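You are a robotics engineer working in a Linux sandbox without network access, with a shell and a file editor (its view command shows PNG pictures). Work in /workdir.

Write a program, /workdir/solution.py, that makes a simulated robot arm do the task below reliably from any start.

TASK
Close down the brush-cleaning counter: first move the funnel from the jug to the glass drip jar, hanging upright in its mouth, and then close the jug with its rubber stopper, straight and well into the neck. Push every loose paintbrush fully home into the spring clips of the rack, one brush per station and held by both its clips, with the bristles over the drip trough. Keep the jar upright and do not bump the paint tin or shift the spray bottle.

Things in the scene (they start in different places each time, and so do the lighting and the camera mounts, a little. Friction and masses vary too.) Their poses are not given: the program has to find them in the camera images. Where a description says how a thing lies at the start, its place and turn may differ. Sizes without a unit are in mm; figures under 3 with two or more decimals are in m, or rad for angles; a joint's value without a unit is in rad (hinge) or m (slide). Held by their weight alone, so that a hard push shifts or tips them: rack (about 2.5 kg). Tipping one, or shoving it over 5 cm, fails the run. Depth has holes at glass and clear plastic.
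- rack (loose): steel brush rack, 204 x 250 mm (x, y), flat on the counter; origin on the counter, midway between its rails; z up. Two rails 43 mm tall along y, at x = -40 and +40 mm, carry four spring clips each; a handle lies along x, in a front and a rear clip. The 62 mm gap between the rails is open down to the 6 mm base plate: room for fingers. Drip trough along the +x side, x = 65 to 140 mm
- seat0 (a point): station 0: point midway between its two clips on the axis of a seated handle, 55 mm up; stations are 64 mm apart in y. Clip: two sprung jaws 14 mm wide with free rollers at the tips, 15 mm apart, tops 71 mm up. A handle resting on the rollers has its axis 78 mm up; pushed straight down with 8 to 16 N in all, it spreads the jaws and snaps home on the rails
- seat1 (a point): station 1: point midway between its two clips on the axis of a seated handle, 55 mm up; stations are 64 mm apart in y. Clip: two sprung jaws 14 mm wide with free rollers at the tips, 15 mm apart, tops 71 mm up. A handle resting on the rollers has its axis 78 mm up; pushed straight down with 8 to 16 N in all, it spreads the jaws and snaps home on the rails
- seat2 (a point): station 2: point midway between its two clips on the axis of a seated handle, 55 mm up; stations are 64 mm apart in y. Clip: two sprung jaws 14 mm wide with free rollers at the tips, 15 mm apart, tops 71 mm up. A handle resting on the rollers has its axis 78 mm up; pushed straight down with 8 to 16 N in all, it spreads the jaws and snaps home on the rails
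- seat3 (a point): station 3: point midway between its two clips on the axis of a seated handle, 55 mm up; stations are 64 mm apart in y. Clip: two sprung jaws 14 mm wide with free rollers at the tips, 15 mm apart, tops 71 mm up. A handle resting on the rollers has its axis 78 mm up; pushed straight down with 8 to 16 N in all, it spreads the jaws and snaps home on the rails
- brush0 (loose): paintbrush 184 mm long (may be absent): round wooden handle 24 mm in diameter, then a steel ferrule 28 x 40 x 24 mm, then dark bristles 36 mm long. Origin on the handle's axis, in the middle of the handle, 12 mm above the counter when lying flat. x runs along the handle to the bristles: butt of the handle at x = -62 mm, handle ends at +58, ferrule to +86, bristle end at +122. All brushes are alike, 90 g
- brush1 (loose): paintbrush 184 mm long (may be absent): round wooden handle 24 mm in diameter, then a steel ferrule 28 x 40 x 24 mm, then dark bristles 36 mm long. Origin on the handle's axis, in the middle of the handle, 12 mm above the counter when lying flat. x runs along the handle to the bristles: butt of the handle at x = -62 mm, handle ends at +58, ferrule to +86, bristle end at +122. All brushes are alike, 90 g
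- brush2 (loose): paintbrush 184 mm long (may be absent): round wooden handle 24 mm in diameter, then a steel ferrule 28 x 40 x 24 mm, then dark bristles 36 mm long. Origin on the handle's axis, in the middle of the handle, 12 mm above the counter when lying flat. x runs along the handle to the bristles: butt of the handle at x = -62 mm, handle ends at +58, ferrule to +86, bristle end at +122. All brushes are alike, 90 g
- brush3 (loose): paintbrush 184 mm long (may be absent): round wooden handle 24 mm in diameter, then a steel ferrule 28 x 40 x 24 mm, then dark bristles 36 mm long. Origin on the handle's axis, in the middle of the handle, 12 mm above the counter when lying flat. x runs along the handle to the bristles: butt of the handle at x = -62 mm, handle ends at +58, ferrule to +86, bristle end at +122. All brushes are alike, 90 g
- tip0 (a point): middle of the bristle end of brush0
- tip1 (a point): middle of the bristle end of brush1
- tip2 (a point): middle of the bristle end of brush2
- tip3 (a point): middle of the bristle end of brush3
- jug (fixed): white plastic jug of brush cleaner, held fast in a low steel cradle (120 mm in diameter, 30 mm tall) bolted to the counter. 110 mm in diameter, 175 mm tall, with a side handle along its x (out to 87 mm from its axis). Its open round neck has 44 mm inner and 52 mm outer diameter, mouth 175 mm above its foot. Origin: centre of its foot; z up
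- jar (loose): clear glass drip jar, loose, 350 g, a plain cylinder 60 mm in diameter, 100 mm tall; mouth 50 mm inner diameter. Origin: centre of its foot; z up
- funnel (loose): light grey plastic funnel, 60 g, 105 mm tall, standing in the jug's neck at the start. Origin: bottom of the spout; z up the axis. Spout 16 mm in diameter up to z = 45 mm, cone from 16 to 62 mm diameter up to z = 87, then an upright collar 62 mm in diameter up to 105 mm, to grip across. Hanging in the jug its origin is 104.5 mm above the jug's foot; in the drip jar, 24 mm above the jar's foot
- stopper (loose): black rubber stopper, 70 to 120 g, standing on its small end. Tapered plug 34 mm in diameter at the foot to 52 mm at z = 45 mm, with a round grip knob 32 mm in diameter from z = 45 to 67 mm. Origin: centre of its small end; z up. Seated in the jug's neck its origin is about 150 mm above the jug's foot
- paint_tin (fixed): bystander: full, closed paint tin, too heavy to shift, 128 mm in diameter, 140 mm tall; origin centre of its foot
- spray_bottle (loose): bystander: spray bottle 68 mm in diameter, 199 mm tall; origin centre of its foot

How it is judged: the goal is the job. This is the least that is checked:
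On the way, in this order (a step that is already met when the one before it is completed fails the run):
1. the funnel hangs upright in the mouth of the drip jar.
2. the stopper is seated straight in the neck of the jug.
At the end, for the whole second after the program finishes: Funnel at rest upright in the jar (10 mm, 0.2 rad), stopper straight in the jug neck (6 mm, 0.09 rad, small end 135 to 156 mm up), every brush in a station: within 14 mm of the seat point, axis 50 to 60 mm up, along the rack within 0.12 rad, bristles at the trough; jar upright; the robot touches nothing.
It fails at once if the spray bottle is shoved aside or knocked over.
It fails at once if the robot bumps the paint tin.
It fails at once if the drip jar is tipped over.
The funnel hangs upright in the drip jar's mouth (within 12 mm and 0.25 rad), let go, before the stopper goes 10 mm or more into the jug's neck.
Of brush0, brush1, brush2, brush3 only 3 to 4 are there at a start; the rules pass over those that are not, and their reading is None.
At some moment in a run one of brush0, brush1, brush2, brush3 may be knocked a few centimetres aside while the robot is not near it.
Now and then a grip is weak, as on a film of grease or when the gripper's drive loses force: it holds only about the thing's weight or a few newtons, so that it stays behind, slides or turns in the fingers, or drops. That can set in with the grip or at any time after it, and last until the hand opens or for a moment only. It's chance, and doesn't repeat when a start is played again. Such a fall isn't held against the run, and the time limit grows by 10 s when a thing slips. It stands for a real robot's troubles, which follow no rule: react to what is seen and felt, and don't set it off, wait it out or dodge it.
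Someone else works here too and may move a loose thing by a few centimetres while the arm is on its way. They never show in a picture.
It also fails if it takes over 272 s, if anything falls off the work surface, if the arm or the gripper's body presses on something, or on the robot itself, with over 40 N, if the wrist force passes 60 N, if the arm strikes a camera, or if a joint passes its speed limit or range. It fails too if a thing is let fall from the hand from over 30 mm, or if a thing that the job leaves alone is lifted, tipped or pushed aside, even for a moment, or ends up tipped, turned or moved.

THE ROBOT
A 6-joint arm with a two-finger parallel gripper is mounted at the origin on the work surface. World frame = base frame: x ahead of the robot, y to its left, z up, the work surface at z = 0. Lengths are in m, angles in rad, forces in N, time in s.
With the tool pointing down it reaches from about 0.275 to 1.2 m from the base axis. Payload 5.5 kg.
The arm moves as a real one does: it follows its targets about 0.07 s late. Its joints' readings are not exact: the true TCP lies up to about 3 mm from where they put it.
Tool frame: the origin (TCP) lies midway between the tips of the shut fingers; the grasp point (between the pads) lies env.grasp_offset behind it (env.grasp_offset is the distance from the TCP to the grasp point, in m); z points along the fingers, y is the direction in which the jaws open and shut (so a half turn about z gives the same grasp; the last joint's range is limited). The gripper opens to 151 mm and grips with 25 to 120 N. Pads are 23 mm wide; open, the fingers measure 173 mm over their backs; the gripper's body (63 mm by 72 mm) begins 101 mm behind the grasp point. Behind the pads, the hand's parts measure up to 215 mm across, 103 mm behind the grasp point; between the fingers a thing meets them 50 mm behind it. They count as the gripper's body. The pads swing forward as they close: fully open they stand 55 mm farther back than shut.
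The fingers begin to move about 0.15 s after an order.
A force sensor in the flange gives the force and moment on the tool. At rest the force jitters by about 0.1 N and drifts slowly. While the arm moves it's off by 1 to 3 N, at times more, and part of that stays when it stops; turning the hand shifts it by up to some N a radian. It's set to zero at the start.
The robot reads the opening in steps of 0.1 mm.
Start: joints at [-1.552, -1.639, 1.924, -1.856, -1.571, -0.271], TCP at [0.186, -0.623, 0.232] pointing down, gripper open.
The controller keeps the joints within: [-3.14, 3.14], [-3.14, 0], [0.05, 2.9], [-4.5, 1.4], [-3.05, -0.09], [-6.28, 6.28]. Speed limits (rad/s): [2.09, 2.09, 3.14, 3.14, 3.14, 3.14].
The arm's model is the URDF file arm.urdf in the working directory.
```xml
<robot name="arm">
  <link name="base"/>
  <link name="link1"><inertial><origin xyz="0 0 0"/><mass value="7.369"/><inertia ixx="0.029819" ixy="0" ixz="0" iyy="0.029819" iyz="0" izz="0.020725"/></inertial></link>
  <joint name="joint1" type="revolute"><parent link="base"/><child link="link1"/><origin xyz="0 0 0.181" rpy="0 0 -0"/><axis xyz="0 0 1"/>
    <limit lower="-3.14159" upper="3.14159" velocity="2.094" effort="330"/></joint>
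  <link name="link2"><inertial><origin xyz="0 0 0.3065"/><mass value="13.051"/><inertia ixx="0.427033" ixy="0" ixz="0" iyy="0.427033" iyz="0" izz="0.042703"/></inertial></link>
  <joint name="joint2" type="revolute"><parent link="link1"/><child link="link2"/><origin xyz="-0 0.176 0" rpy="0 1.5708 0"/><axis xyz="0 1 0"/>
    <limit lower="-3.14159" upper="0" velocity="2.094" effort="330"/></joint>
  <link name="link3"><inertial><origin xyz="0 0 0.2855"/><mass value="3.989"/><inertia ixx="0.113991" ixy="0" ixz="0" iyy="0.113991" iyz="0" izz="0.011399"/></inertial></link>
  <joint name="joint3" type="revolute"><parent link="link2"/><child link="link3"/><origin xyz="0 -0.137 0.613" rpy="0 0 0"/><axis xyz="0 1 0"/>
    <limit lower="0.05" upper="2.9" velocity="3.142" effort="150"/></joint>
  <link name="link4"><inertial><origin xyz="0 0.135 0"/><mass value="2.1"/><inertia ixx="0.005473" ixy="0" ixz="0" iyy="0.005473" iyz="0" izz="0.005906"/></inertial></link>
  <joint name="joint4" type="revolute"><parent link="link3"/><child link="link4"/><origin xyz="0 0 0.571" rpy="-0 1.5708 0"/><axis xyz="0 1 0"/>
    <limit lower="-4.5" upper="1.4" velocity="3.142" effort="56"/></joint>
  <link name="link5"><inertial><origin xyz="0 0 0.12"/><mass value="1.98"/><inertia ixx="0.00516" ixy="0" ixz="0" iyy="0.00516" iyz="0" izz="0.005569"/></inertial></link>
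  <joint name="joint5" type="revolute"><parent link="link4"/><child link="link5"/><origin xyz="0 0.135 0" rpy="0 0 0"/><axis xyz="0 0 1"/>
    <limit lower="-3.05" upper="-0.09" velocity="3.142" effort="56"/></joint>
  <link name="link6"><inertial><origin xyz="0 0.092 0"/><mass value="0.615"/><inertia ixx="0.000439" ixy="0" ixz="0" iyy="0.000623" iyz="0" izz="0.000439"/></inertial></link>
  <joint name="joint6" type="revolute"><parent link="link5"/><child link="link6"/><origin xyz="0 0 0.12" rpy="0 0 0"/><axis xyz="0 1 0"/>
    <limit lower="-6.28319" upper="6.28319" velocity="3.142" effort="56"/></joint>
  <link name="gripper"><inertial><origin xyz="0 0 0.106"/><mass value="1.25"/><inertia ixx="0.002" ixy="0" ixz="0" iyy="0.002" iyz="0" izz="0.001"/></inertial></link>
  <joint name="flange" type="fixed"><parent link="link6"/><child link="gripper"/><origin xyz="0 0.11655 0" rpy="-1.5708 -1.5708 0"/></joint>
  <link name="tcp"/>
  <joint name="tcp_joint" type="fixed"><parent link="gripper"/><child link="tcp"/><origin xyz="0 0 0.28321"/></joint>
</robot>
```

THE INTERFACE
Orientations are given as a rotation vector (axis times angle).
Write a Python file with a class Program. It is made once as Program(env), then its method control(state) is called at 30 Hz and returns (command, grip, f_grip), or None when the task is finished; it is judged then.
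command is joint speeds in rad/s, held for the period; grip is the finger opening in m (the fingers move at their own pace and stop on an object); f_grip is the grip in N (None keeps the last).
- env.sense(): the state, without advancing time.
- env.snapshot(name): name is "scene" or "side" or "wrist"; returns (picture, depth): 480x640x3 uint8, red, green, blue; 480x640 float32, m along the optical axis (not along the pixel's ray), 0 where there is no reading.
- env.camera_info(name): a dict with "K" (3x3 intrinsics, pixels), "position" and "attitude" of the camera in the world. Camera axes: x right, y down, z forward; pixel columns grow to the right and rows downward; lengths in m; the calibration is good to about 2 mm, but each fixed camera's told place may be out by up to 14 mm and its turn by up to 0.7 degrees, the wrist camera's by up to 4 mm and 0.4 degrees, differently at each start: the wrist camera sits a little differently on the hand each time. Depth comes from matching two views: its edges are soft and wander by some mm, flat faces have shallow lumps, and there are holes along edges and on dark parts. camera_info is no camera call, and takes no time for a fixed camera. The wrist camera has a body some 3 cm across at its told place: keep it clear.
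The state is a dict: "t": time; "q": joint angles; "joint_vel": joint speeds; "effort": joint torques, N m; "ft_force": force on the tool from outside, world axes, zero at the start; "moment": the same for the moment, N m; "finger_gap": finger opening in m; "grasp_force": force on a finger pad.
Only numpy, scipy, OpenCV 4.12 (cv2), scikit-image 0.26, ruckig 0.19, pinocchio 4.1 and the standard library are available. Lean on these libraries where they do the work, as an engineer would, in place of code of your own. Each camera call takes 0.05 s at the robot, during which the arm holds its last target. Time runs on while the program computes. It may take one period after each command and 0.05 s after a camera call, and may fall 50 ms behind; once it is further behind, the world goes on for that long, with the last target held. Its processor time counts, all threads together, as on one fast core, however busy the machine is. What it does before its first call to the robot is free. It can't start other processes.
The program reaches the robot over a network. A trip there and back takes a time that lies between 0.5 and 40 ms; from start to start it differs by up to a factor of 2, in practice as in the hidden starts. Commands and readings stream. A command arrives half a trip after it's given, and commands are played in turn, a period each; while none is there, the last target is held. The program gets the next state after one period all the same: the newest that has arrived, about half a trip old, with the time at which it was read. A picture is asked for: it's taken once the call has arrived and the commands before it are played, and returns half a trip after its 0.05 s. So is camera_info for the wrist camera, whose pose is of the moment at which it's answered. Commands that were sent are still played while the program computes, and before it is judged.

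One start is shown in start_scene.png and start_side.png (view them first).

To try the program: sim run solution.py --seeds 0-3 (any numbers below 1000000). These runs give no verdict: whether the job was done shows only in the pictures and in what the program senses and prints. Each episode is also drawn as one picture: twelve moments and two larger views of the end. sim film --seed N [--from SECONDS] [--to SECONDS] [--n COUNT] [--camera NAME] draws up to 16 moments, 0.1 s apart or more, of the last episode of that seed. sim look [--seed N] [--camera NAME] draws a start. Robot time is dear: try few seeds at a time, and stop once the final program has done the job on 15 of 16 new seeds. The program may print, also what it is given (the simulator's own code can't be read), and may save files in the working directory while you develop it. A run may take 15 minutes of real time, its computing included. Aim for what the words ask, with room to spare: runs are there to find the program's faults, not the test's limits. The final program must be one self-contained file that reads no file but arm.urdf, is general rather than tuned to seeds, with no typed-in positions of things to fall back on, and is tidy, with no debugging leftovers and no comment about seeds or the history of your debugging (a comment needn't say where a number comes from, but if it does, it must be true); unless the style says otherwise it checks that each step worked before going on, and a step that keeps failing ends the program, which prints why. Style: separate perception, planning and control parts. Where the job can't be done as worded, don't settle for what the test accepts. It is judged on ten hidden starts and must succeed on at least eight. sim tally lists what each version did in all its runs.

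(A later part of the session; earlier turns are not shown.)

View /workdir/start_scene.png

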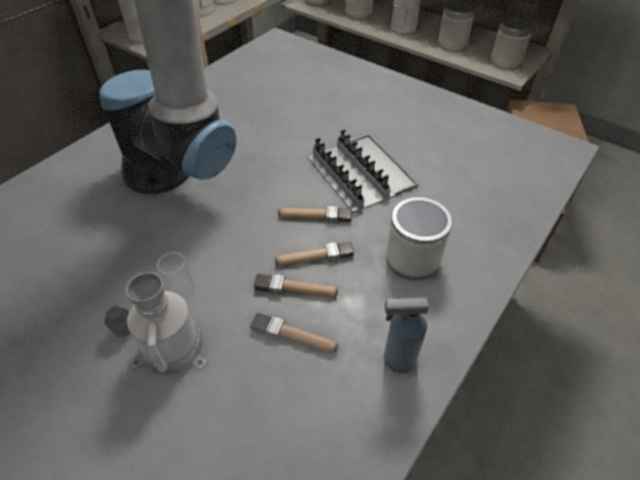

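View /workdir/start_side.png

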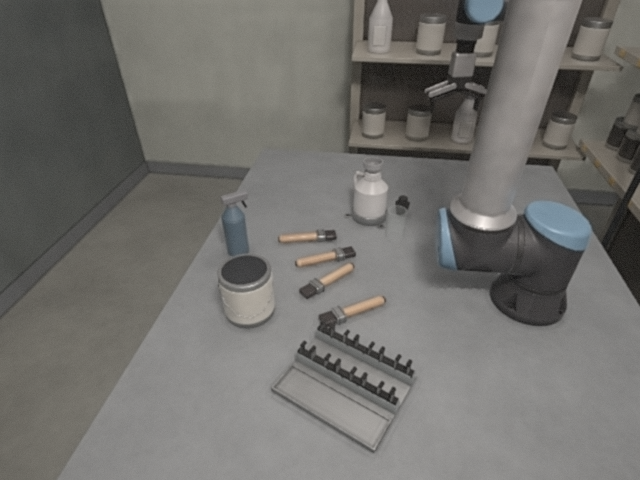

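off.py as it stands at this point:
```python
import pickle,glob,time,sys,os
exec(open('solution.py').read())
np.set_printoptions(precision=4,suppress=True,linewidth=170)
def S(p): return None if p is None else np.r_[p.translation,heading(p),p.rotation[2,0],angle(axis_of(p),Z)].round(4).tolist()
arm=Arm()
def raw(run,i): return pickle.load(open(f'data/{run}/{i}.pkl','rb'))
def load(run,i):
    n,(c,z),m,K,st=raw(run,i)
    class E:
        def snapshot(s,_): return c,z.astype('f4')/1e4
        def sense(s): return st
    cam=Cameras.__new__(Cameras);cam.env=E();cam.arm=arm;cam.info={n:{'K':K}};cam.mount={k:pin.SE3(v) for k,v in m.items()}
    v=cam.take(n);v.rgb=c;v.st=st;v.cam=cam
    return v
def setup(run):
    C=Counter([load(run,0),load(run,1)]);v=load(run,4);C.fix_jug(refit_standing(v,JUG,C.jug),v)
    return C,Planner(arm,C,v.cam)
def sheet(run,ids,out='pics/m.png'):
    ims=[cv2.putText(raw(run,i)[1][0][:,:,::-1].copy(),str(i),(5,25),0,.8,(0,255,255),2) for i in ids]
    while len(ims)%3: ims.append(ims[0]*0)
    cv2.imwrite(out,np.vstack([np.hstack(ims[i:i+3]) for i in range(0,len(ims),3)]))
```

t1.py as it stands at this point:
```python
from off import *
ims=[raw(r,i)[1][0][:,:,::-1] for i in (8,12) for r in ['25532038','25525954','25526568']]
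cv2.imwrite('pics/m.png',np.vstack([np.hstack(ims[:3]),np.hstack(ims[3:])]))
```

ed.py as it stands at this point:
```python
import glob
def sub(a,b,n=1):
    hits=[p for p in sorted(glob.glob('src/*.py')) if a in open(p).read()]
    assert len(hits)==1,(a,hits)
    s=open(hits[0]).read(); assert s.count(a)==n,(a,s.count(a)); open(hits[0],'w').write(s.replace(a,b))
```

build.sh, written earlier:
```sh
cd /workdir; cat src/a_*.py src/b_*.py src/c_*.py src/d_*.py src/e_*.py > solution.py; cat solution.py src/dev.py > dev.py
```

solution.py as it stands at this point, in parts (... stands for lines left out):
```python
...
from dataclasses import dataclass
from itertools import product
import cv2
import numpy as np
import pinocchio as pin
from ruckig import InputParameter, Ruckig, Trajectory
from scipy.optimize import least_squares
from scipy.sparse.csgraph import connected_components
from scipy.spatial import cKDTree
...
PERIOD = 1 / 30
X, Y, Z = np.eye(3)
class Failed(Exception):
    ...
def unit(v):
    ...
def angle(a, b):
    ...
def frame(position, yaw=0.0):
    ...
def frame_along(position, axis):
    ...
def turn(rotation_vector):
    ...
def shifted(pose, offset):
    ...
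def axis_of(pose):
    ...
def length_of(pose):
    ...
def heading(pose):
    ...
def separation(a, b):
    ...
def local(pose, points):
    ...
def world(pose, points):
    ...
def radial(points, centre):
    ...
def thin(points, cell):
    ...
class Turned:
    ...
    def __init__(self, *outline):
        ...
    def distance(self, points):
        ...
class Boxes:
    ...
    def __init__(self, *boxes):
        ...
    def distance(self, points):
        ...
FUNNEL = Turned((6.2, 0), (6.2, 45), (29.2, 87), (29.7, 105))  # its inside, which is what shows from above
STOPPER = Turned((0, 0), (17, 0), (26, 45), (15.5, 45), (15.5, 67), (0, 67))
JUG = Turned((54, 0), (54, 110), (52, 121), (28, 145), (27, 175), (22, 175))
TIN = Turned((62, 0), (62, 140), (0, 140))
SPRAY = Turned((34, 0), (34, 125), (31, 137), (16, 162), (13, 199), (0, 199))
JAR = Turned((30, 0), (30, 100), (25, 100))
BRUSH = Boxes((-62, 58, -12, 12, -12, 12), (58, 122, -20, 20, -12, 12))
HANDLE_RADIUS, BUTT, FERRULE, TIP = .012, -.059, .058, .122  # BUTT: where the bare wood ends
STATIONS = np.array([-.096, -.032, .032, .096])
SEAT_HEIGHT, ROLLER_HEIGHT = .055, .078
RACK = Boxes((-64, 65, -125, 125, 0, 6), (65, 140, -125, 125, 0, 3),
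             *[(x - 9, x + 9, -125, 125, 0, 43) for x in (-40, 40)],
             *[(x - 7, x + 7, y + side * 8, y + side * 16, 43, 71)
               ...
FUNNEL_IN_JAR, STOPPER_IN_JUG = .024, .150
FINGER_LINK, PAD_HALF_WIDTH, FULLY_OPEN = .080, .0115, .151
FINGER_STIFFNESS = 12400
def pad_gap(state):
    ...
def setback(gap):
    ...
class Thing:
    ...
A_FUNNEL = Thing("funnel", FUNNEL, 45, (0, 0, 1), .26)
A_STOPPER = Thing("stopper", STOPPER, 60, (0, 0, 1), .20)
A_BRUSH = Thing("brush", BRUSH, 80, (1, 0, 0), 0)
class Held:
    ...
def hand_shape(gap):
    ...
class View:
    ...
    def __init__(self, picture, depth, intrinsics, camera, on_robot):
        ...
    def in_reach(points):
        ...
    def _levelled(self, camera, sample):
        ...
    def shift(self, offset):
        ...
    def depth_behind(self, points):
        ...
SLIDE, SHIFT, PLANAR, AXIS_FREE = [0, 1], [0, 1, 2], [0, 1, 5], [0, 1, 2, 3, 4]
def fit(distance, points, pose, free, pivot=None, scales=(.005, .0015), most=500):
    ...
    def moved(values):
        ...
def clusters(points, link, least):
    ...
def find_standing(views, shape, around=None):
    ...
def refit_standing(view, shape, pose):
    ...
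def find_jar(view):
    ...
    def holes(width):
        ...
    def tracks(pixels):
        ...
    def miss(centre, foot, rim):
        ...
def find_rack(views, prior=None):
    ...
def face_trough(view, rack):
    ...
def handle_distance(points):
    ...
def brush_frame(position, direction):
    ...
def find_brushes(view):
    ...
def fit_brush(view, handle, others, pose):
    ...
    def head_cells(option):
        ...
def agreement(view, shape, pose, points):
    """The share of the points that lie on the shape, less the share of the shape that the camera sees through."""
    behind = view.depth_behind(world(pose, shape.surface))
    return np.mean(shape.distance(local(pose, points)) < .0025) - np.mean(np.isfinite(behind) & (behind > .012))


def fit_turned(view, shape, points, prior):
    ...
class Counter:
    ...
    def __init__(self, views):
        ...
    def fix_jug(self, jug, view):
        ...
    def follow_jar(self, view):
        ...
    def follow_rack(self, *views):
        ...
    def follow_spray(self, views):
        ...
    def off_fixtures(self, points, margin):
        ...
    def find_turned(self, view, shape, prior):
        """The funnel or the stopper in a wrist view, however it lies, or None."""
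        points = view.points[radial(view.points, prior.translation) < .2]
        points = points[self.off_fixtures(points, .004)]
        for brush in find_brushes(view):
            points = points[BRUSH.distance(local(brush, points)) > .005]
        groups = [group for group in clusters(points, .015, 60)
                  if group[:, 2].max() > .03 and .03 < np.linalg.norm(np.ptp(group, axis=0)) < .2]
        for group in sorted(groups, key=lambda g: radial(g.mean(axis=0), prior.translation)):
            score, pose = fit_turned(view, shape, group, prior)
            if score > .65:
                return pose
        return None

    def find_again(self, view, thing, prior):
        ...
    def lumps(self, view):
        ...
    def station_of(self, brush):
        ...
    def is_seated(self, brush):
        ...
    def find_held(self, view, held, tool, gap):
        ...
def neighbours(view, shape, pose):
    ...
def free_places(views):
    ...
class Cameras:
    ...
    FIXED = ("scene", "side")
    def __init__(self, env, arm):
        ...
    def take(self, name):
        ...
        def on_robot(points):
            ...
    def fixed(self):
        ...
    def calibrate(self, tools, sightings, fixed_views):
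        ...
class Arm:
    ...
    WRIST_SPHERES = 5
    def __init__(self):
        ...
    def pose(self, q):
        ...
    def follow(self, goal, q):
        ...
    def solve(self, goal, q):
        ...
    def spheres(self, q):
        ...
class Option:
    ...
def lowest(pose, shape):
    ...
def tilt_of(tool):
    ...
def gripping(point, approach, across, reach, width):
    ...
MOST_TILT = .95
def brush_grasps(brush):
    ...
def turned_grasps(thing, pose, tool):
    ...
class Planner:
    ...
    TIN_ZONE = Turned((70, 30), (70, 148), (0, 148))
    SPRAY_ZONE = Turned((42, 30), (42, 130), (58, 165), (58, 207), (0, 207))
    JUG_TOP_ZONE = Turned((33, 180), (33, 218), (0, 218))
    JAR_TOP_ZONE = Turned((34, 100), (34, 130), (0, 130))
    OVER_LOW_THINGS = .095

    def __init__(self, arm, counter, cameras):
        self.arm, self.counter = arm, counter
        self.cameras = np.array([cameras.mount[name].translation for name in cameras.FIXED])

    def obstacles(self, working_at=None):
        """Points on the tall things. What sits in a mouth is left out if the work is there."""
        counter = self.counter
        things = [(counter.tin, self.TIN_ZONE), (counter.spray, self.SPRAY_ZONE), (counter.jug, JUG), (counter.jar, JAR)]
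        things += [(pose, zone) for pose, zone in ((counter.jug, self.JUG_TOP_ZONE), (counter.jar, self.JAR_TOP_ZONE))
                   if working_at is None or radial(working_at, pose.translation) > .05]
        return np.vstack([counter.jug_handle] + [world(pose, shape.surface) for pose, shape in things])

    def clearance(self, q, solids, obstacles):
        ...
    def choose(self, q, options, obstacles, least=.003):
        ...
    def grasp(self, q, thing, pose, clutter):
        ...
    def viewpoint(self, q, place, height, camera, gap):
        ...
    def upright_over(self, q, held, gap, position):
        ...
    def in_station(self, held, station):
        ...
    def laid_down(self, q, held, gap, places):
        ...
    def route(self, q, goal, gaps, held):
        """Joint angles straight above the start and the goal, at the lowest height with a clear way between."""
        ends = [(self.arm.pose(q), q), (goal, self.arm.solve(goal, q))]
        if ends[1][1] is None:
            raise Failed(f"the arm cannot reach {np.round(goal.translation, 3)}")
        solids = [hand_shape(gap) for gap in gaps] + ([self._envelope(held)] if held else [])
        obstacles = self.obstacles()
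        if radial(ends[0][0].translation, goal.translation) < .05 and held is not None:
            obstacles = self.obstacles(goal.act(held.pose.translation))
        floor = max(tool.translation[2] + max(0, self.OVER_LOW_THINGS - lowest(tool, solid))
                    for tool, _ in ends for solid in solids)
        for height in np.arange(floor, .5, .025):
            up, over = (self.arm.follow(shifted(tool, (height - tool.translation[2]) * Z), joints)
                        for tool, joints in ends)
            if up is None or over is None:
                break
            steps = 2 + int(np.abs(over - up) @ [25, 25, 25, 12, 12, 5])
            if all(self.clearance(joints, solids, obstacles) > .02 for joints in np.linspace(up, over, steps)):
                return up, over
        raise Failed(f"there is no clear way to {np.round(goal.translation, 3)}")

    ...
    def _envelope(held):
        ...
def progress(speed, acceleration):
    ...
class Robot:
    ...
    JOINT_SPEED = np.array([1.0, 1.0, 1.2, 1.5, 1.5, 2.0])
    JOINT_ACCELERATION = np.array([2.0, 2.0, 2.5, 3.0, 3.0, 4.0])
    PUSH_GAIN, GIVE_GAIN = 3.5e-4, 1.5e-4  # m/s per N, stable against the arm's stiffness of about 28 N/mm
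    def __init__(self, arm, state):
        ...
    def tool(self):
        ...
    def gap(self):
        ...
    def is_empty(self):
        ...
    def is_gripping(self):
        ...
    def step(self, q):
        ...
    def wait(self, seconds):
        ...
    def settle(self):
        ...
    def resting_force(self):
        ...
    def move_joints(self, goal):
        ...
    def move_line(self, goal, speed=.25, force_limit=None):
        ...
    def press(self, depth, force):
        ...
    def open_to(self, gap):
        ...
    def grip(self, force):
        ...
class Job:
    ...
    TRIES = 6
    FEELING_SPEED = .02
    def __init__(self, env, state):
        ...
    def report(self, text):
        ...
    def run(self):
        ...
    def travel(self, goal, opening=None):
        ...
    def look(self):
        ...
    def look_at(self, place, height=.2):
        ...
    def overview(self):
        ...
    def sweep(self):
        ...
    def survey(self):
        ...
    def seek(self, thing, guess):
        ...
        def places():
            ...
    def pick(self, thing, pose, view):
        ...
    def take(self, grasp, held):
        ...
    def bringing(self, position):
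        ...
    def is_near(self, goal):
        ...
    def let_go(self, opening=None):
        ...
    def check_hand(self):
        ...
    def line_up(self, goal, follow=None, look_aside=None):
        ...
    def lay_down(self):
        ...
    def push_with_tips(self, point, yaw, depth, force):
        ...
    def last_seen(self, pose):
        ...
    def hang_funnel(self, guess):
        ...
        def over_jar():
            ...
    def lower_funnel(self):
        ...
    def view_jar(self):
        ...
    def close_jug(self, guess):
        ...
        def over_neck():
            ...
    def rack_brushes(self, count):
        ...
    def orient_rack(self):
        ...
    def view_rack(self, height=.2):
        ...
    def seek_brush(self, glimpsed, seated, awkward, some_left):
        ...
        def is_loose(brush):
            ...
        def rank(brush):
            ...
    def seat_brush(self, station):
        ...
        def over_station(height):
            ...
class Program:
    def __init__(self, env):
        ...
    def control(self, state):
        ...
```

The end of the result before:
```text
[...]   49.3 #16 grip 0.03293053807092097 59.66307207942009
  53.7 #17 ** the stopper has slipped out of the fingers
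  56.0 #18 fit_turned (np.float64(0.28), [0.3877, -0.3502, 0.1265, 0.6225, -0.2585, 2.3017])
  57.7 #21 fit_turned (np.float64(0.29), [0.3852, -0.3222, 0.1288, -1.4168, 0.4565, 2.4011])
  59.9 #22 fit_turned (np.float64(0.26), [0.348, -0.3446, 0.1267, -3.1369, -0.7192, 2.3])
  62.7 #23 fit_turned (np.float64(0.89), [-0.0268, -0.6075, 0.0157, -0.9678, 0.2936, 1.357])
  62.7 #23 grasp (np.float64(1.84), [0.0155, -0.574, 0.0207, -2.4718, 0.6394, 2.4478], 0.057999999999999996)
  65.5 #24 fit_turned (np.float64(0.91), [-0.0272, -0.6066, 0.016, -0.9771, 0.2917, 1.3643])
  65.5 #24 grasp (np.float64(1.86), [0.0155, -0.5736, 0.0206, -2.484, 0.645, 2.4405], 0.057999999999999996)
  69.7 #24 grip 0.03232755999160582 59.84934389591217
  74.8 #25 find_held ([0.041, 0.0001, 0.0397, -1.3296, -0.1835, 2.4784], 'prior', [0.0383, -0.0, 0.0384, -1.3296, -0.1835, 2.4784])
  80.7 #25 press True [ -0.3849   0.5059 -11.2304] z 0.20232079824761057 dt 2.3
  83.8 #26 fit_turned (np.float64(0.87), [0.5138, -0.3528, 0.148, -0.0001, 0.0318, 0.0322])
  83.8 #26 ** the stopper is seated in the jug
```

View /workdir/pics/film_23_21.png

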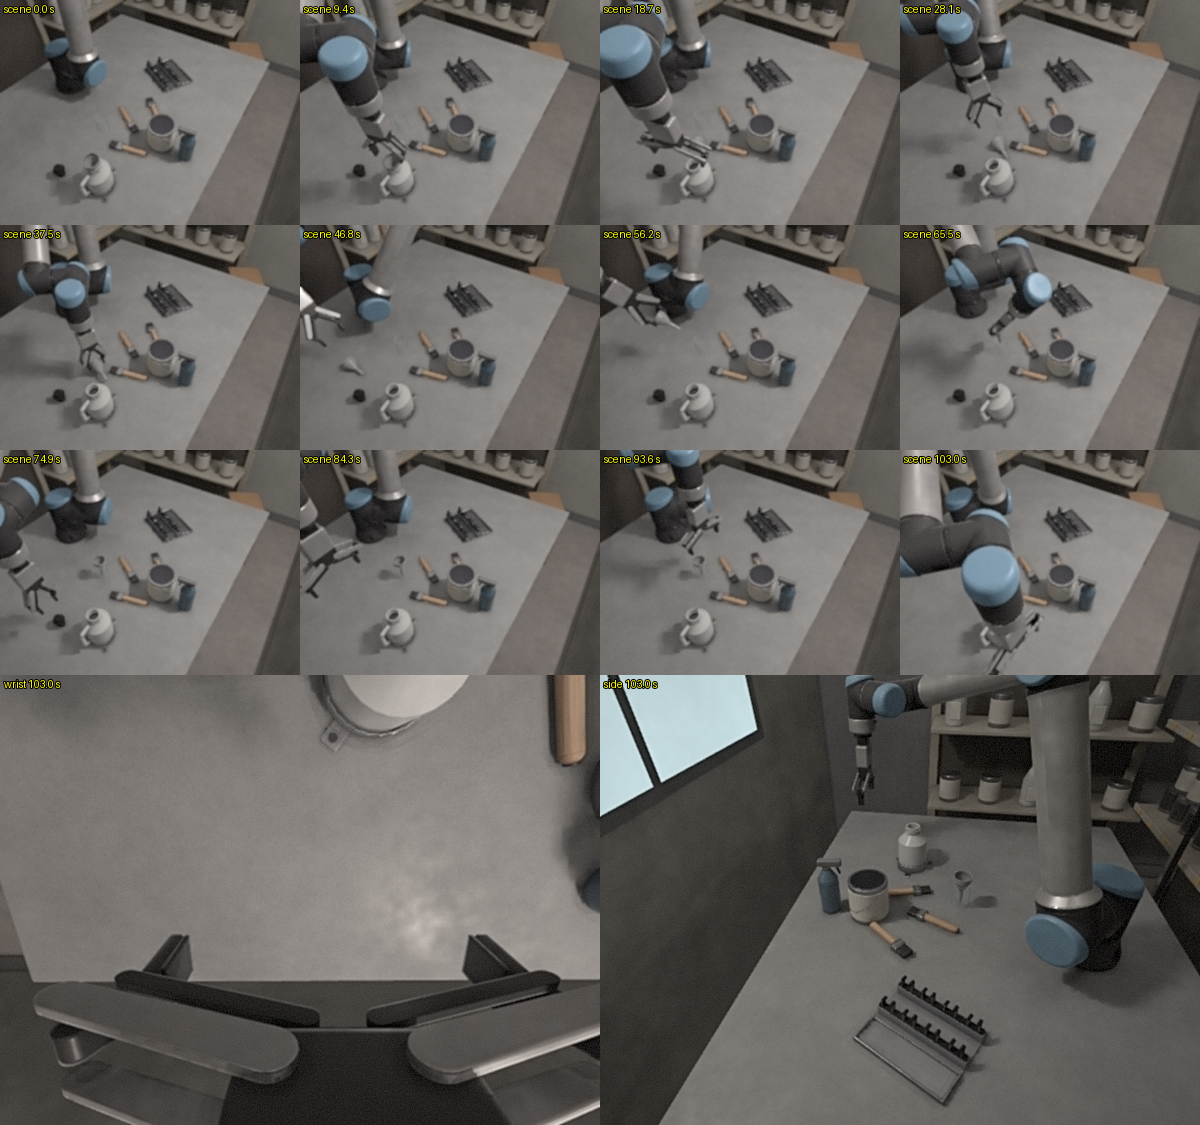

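```bash
cd /workdir; sim film --seed 21 --from 81 --to 90 --n 16 --camera side; cat > t1.py <<'E'
from off import *
sheet('25737113',[8,9,11,13,27,28])
E
python t1.py
```

View /workdir/pics/m.png

View /workdir/pics/part_2_21.png

```text
picture: /workdir/pics/part_2_21.png
```

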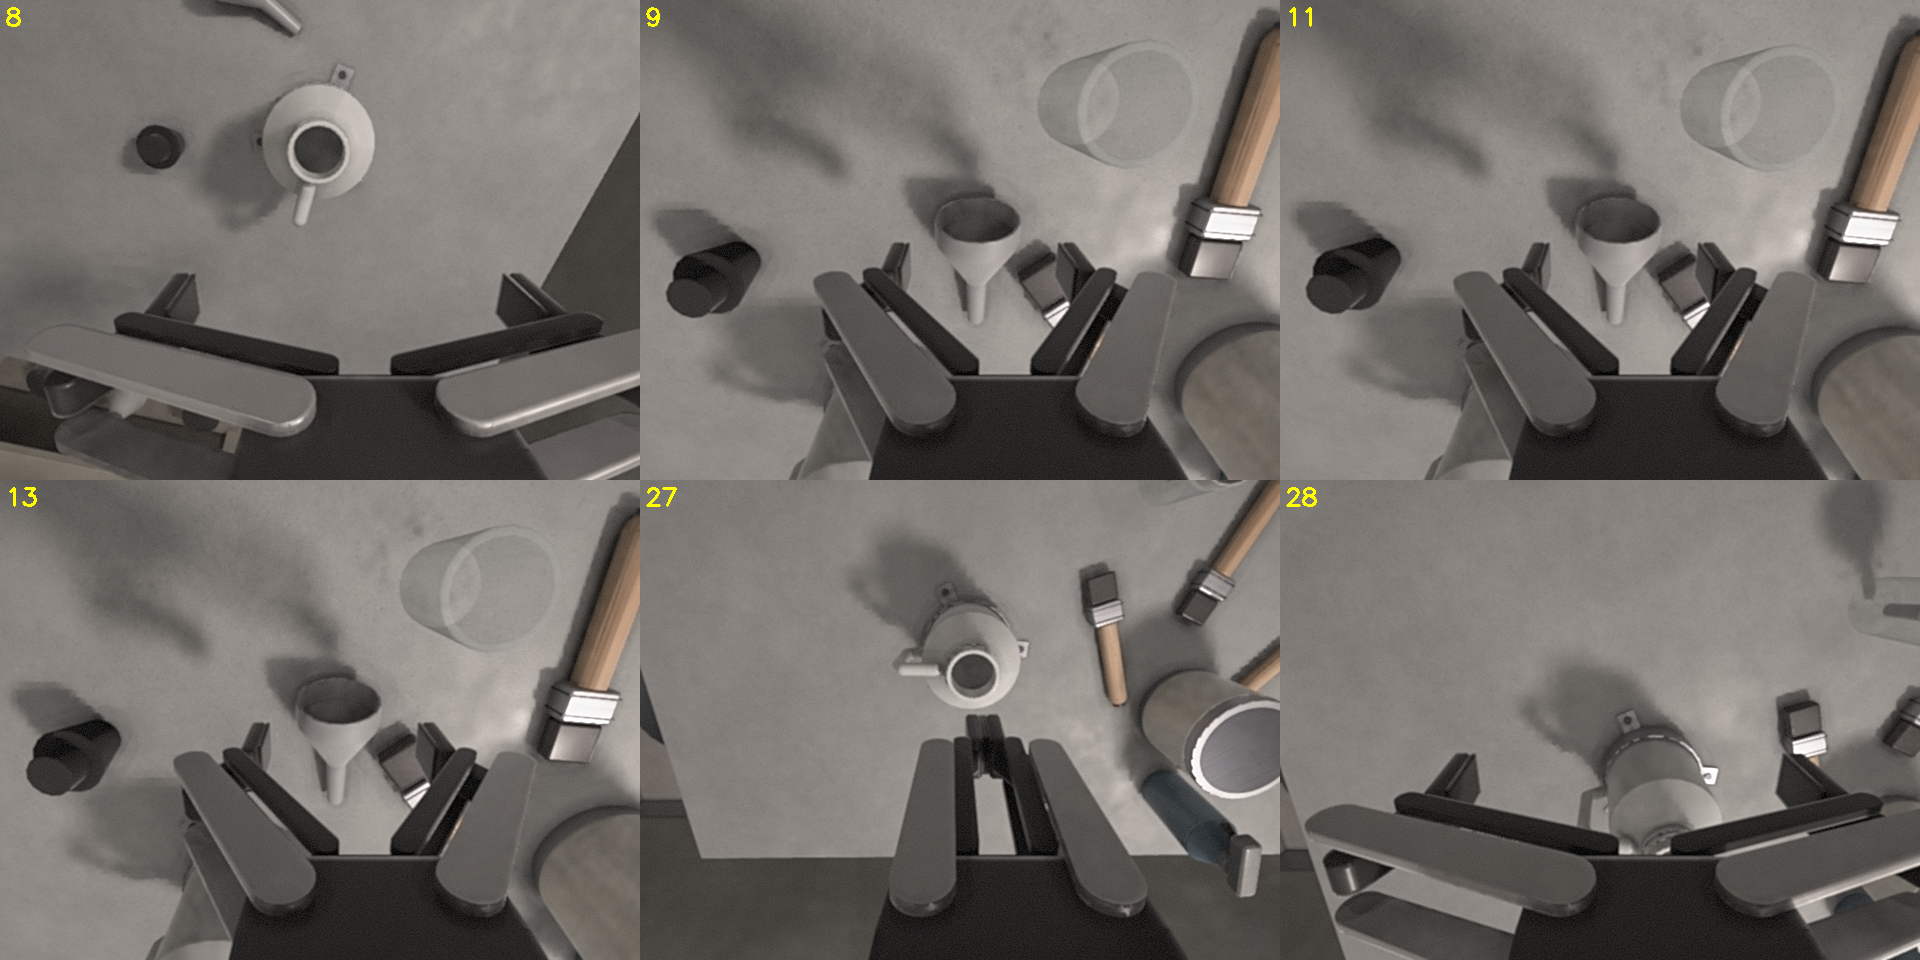

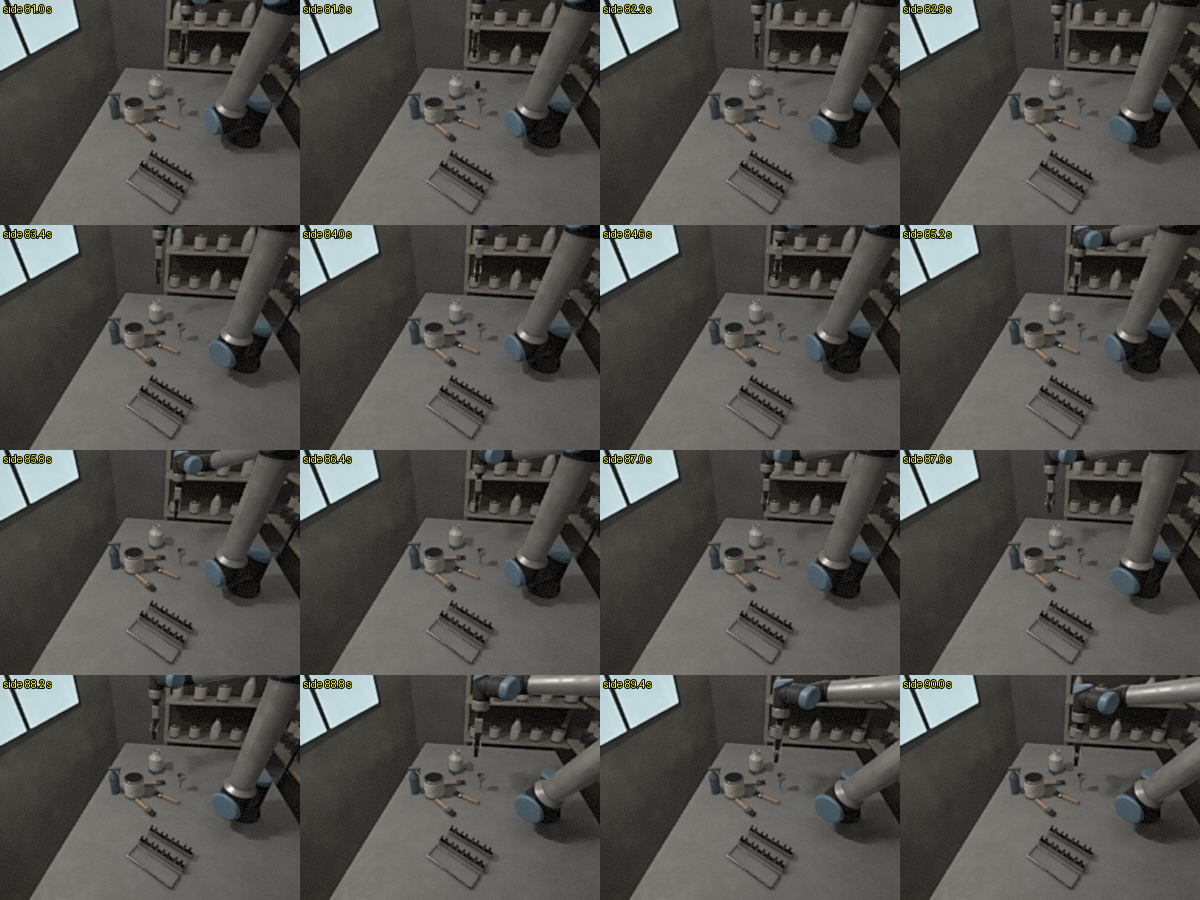

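```bash
cd /workdir; python - <<'E'
from ed import sub
sub('''        for group in sorted(groups, key=lambda g: radial(g.mean(axis=0), prior.translation)):
            score, pose = fit_turned(view, shape, group, prior)
            if score > .65:
                return pose
        return None
''','''        best_score, best = .65, None
        for group in sorted(groups, key=lambda g: np.median(shape.distance(local(prior, g)))):
            score, pose = fit_turned(view, shape, group, prior)
            if score > best_score:
                best_score, best = score, pose
            if best_score > .8:
                break
        return best
''')
sub('''    """The share of the points that lie on the shape, less the share of the shape that the camera sees through."""
    behind = view.depth_behind(world(pose, shape.surface))
    return np.mean(shape.distance(local(pose, points)) < .0025) - np.mean(np.isfinite(behind) & (behind > .012))''','''    """The share of the points that lie on the shape, less the share of the shape that cannot be where it is put."""
    surface = world(pose, shape.surface)
    behind = view.depth_behind(surface)
    impossible = (np.isfinite(behind) & (behind > .012)) | (surface[:, 2] < -.004)
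    return np.mean(shape.distance(local(pose, points)) < .0025) - np.mean(impossible)''')
sub('''    def obstacles(self, working_at=None):
        """Points on the tall things. What sits in a mouth is left out if the work is there."""''','''    def obstacles(self, *working_at):
        """Points on the tall things. What may sit in a mouth is left out if the work is there."""''')
sub("if working_at is None or radial(working_at, pose.translation) > .05]","if all(radial(place, pose.translation) > .05 for place in working_at)]")
sub('''        obstacles = self.obstacles()
        if radial(ends[0][0].translation, goal.translation) < .05 and held is not None:
            obstacles = self.obstacles(goal.act(held.pose.translation))
''','''        fills_mouths = held is not None and held.thing is not A_BRUSH
        obstacles = self.obstacles(*(tool.act(held.pose.translation) for tool, _ in ends if fills_mouths))
''')
E
sh build.sh; cat > inj2.py <<'E'
def run(self):
    try:
        stopper,n=yield from self.survey()
        yield from self.rack_brushes(n)
    except Failed as e: print('FAILED',e)
Job.run=run
TMAX=190
N=[0]
_p2=Robot.press
def p2(s,d,f):
    j=PROG.job
    if j.held is not None:
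        N[0]+=1
        if N[0]==1:
            print('INJ on rollers'); return (yield from _p2(s,.004,f))
        if N[0]==2:
            print('INJ half seated'); T=s.tool; r=j.counter.rack
            piv=frame(r.act(np.array([MODE*.04,STATIONS[1],.080])))
            yield from s.move_line(piv*turn(-MODE*.27*r.rotation[:,1])*piv.inverse()*T,.02); return True
    return (yield from _p2(s,d,f))
Robot.press=p2
MODE=1 if int(time.time()*1e3)%2 else -1
_bg=brush_grasps; C=[0]
def bg(b):
    if N[0]==2 and C[0]==0:
        for side in (1,-1):
            across=side*b.rotation[:,1]
            yield Option(0,gripping(b.act(.008*X),-pin.exp3(.85*MODE*side*across)@Z,across,.004,.024),.048,.024)
    for o in _bg(b):
        o.cost+=3; yield o
brush_grasps=bg
_ld=Job.lay_down
def ld(s):
    C[0]+=1; yield from _ld(s)
Job.lay_down=ld
_lu=Job.line_up; D=[0]
def lu(s,*a):
    r=yield from _lu(s,*a)
    if r and N[0]==2 and C[0]>0 and D[0]==0:
        D[0]=1; print('INJ drop'); yield from s.robot.move_line(shifted(s.robot.tool,np.array([.015,.015,-.05]))*turn(.4*Z)); yield from s.robot.open_to(.05); s.robot.opening=0; yield from s.robot.wait(1)
    return r
Job.line_up=lu
E
cat dev.py inj2.py > d2.py; time sim run d2.py --seeds 24-26
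```

```text
seed 24: ran (60.12 s, 5.19 s of it while the program computed)
  peaks (forces smoothed over 0.04 s; joint_speed as a share of its limit): {'wrist_N': 25.48, 'joint_speed': 0.63}; upsets: ['brush1 knocked at 29.8 s', 'jar was moved 35 mm at 58.0 s']
  printed:
       8.6 s  brushes seated in stations []
      20.4 s  the grip on the brush did not take
    INJ on rollers
      35.0 s  brushes seated in stations []
      35.0 s  pushing home a brush that lies on its clips
      46.2 s  brushes seated in stations [0]
      48.2 s  there is no room to grip the brush
      50.0 s  brushes seated in stations [0]
      52.0 s  there is no room to grip the brush
      53.9 s  brushes seated in stations [0]
      58.5 s  there is no room to grip the brush
    log 25990852
    27 pictures
seed 25: ran (92.92 s, 5.95 s of it while the program computed)
  peaks (forces smoothed over 0.04 s; joint_speed as a share of its limit): {'wrist_N': 28.29, 'joint_speed': 0.63}
  printed:
       8.6 s  brushes seated in stations []
      20.3 s  the grip on the brush did not take
      27.4 s  laying the brush down to grip it afresh
      36.9 s  brushes seated in stations []
    INJ on rollers
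      57.2 s  brushes seated in stations []
      69.4 s  the grip on the brush did not take
    INJ half seated
      91.3 s  brushes seated in stations []
      91.3 s  pushing home a brush that lies on its clips
    log 26070248
    32 pictures
seed 26: ran (118.07 s, 6.72 s of it while the program computed)
  peaks (forces smoothed over 0.04 s; joint_speed as a share of its limit): {'wrist_N': 25.23, 'joint_speed': 0.63}; upsets: ['brush0 knocked at 70.9 s']
  printed:
       8.6 s  brushes seated in stations []
    INJ on rollers
      28.0 s  brushes seated in stations []
      28.0 s  pushing home a brush that lies on its clips
      38.8 s  brushes seated in stations [0]
    INJ half seated
      60.2 s  brushes seated in stations [0]
      60.2 s  pushing home a brush that lies on its clips
      69.7 s  brushes seated in stations [0, 1]
      92.6 s  brushes seated in stations [0, 1, 2]
     116.3 s  brushes seated in stations [0, 1, 2, 3]
    log 26123175
    36 pictures
seed 24 drawn, picture: /workdir/pics/film_26_24.png
seed 25 drawn, picture: /workdir/pics/film_26_25.png
seed 26 drawn, picture: /workdir/pics/film_26_26.png
3 run

real	4m33.906s
user	0m0.031s
sys	0m0.004s
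```

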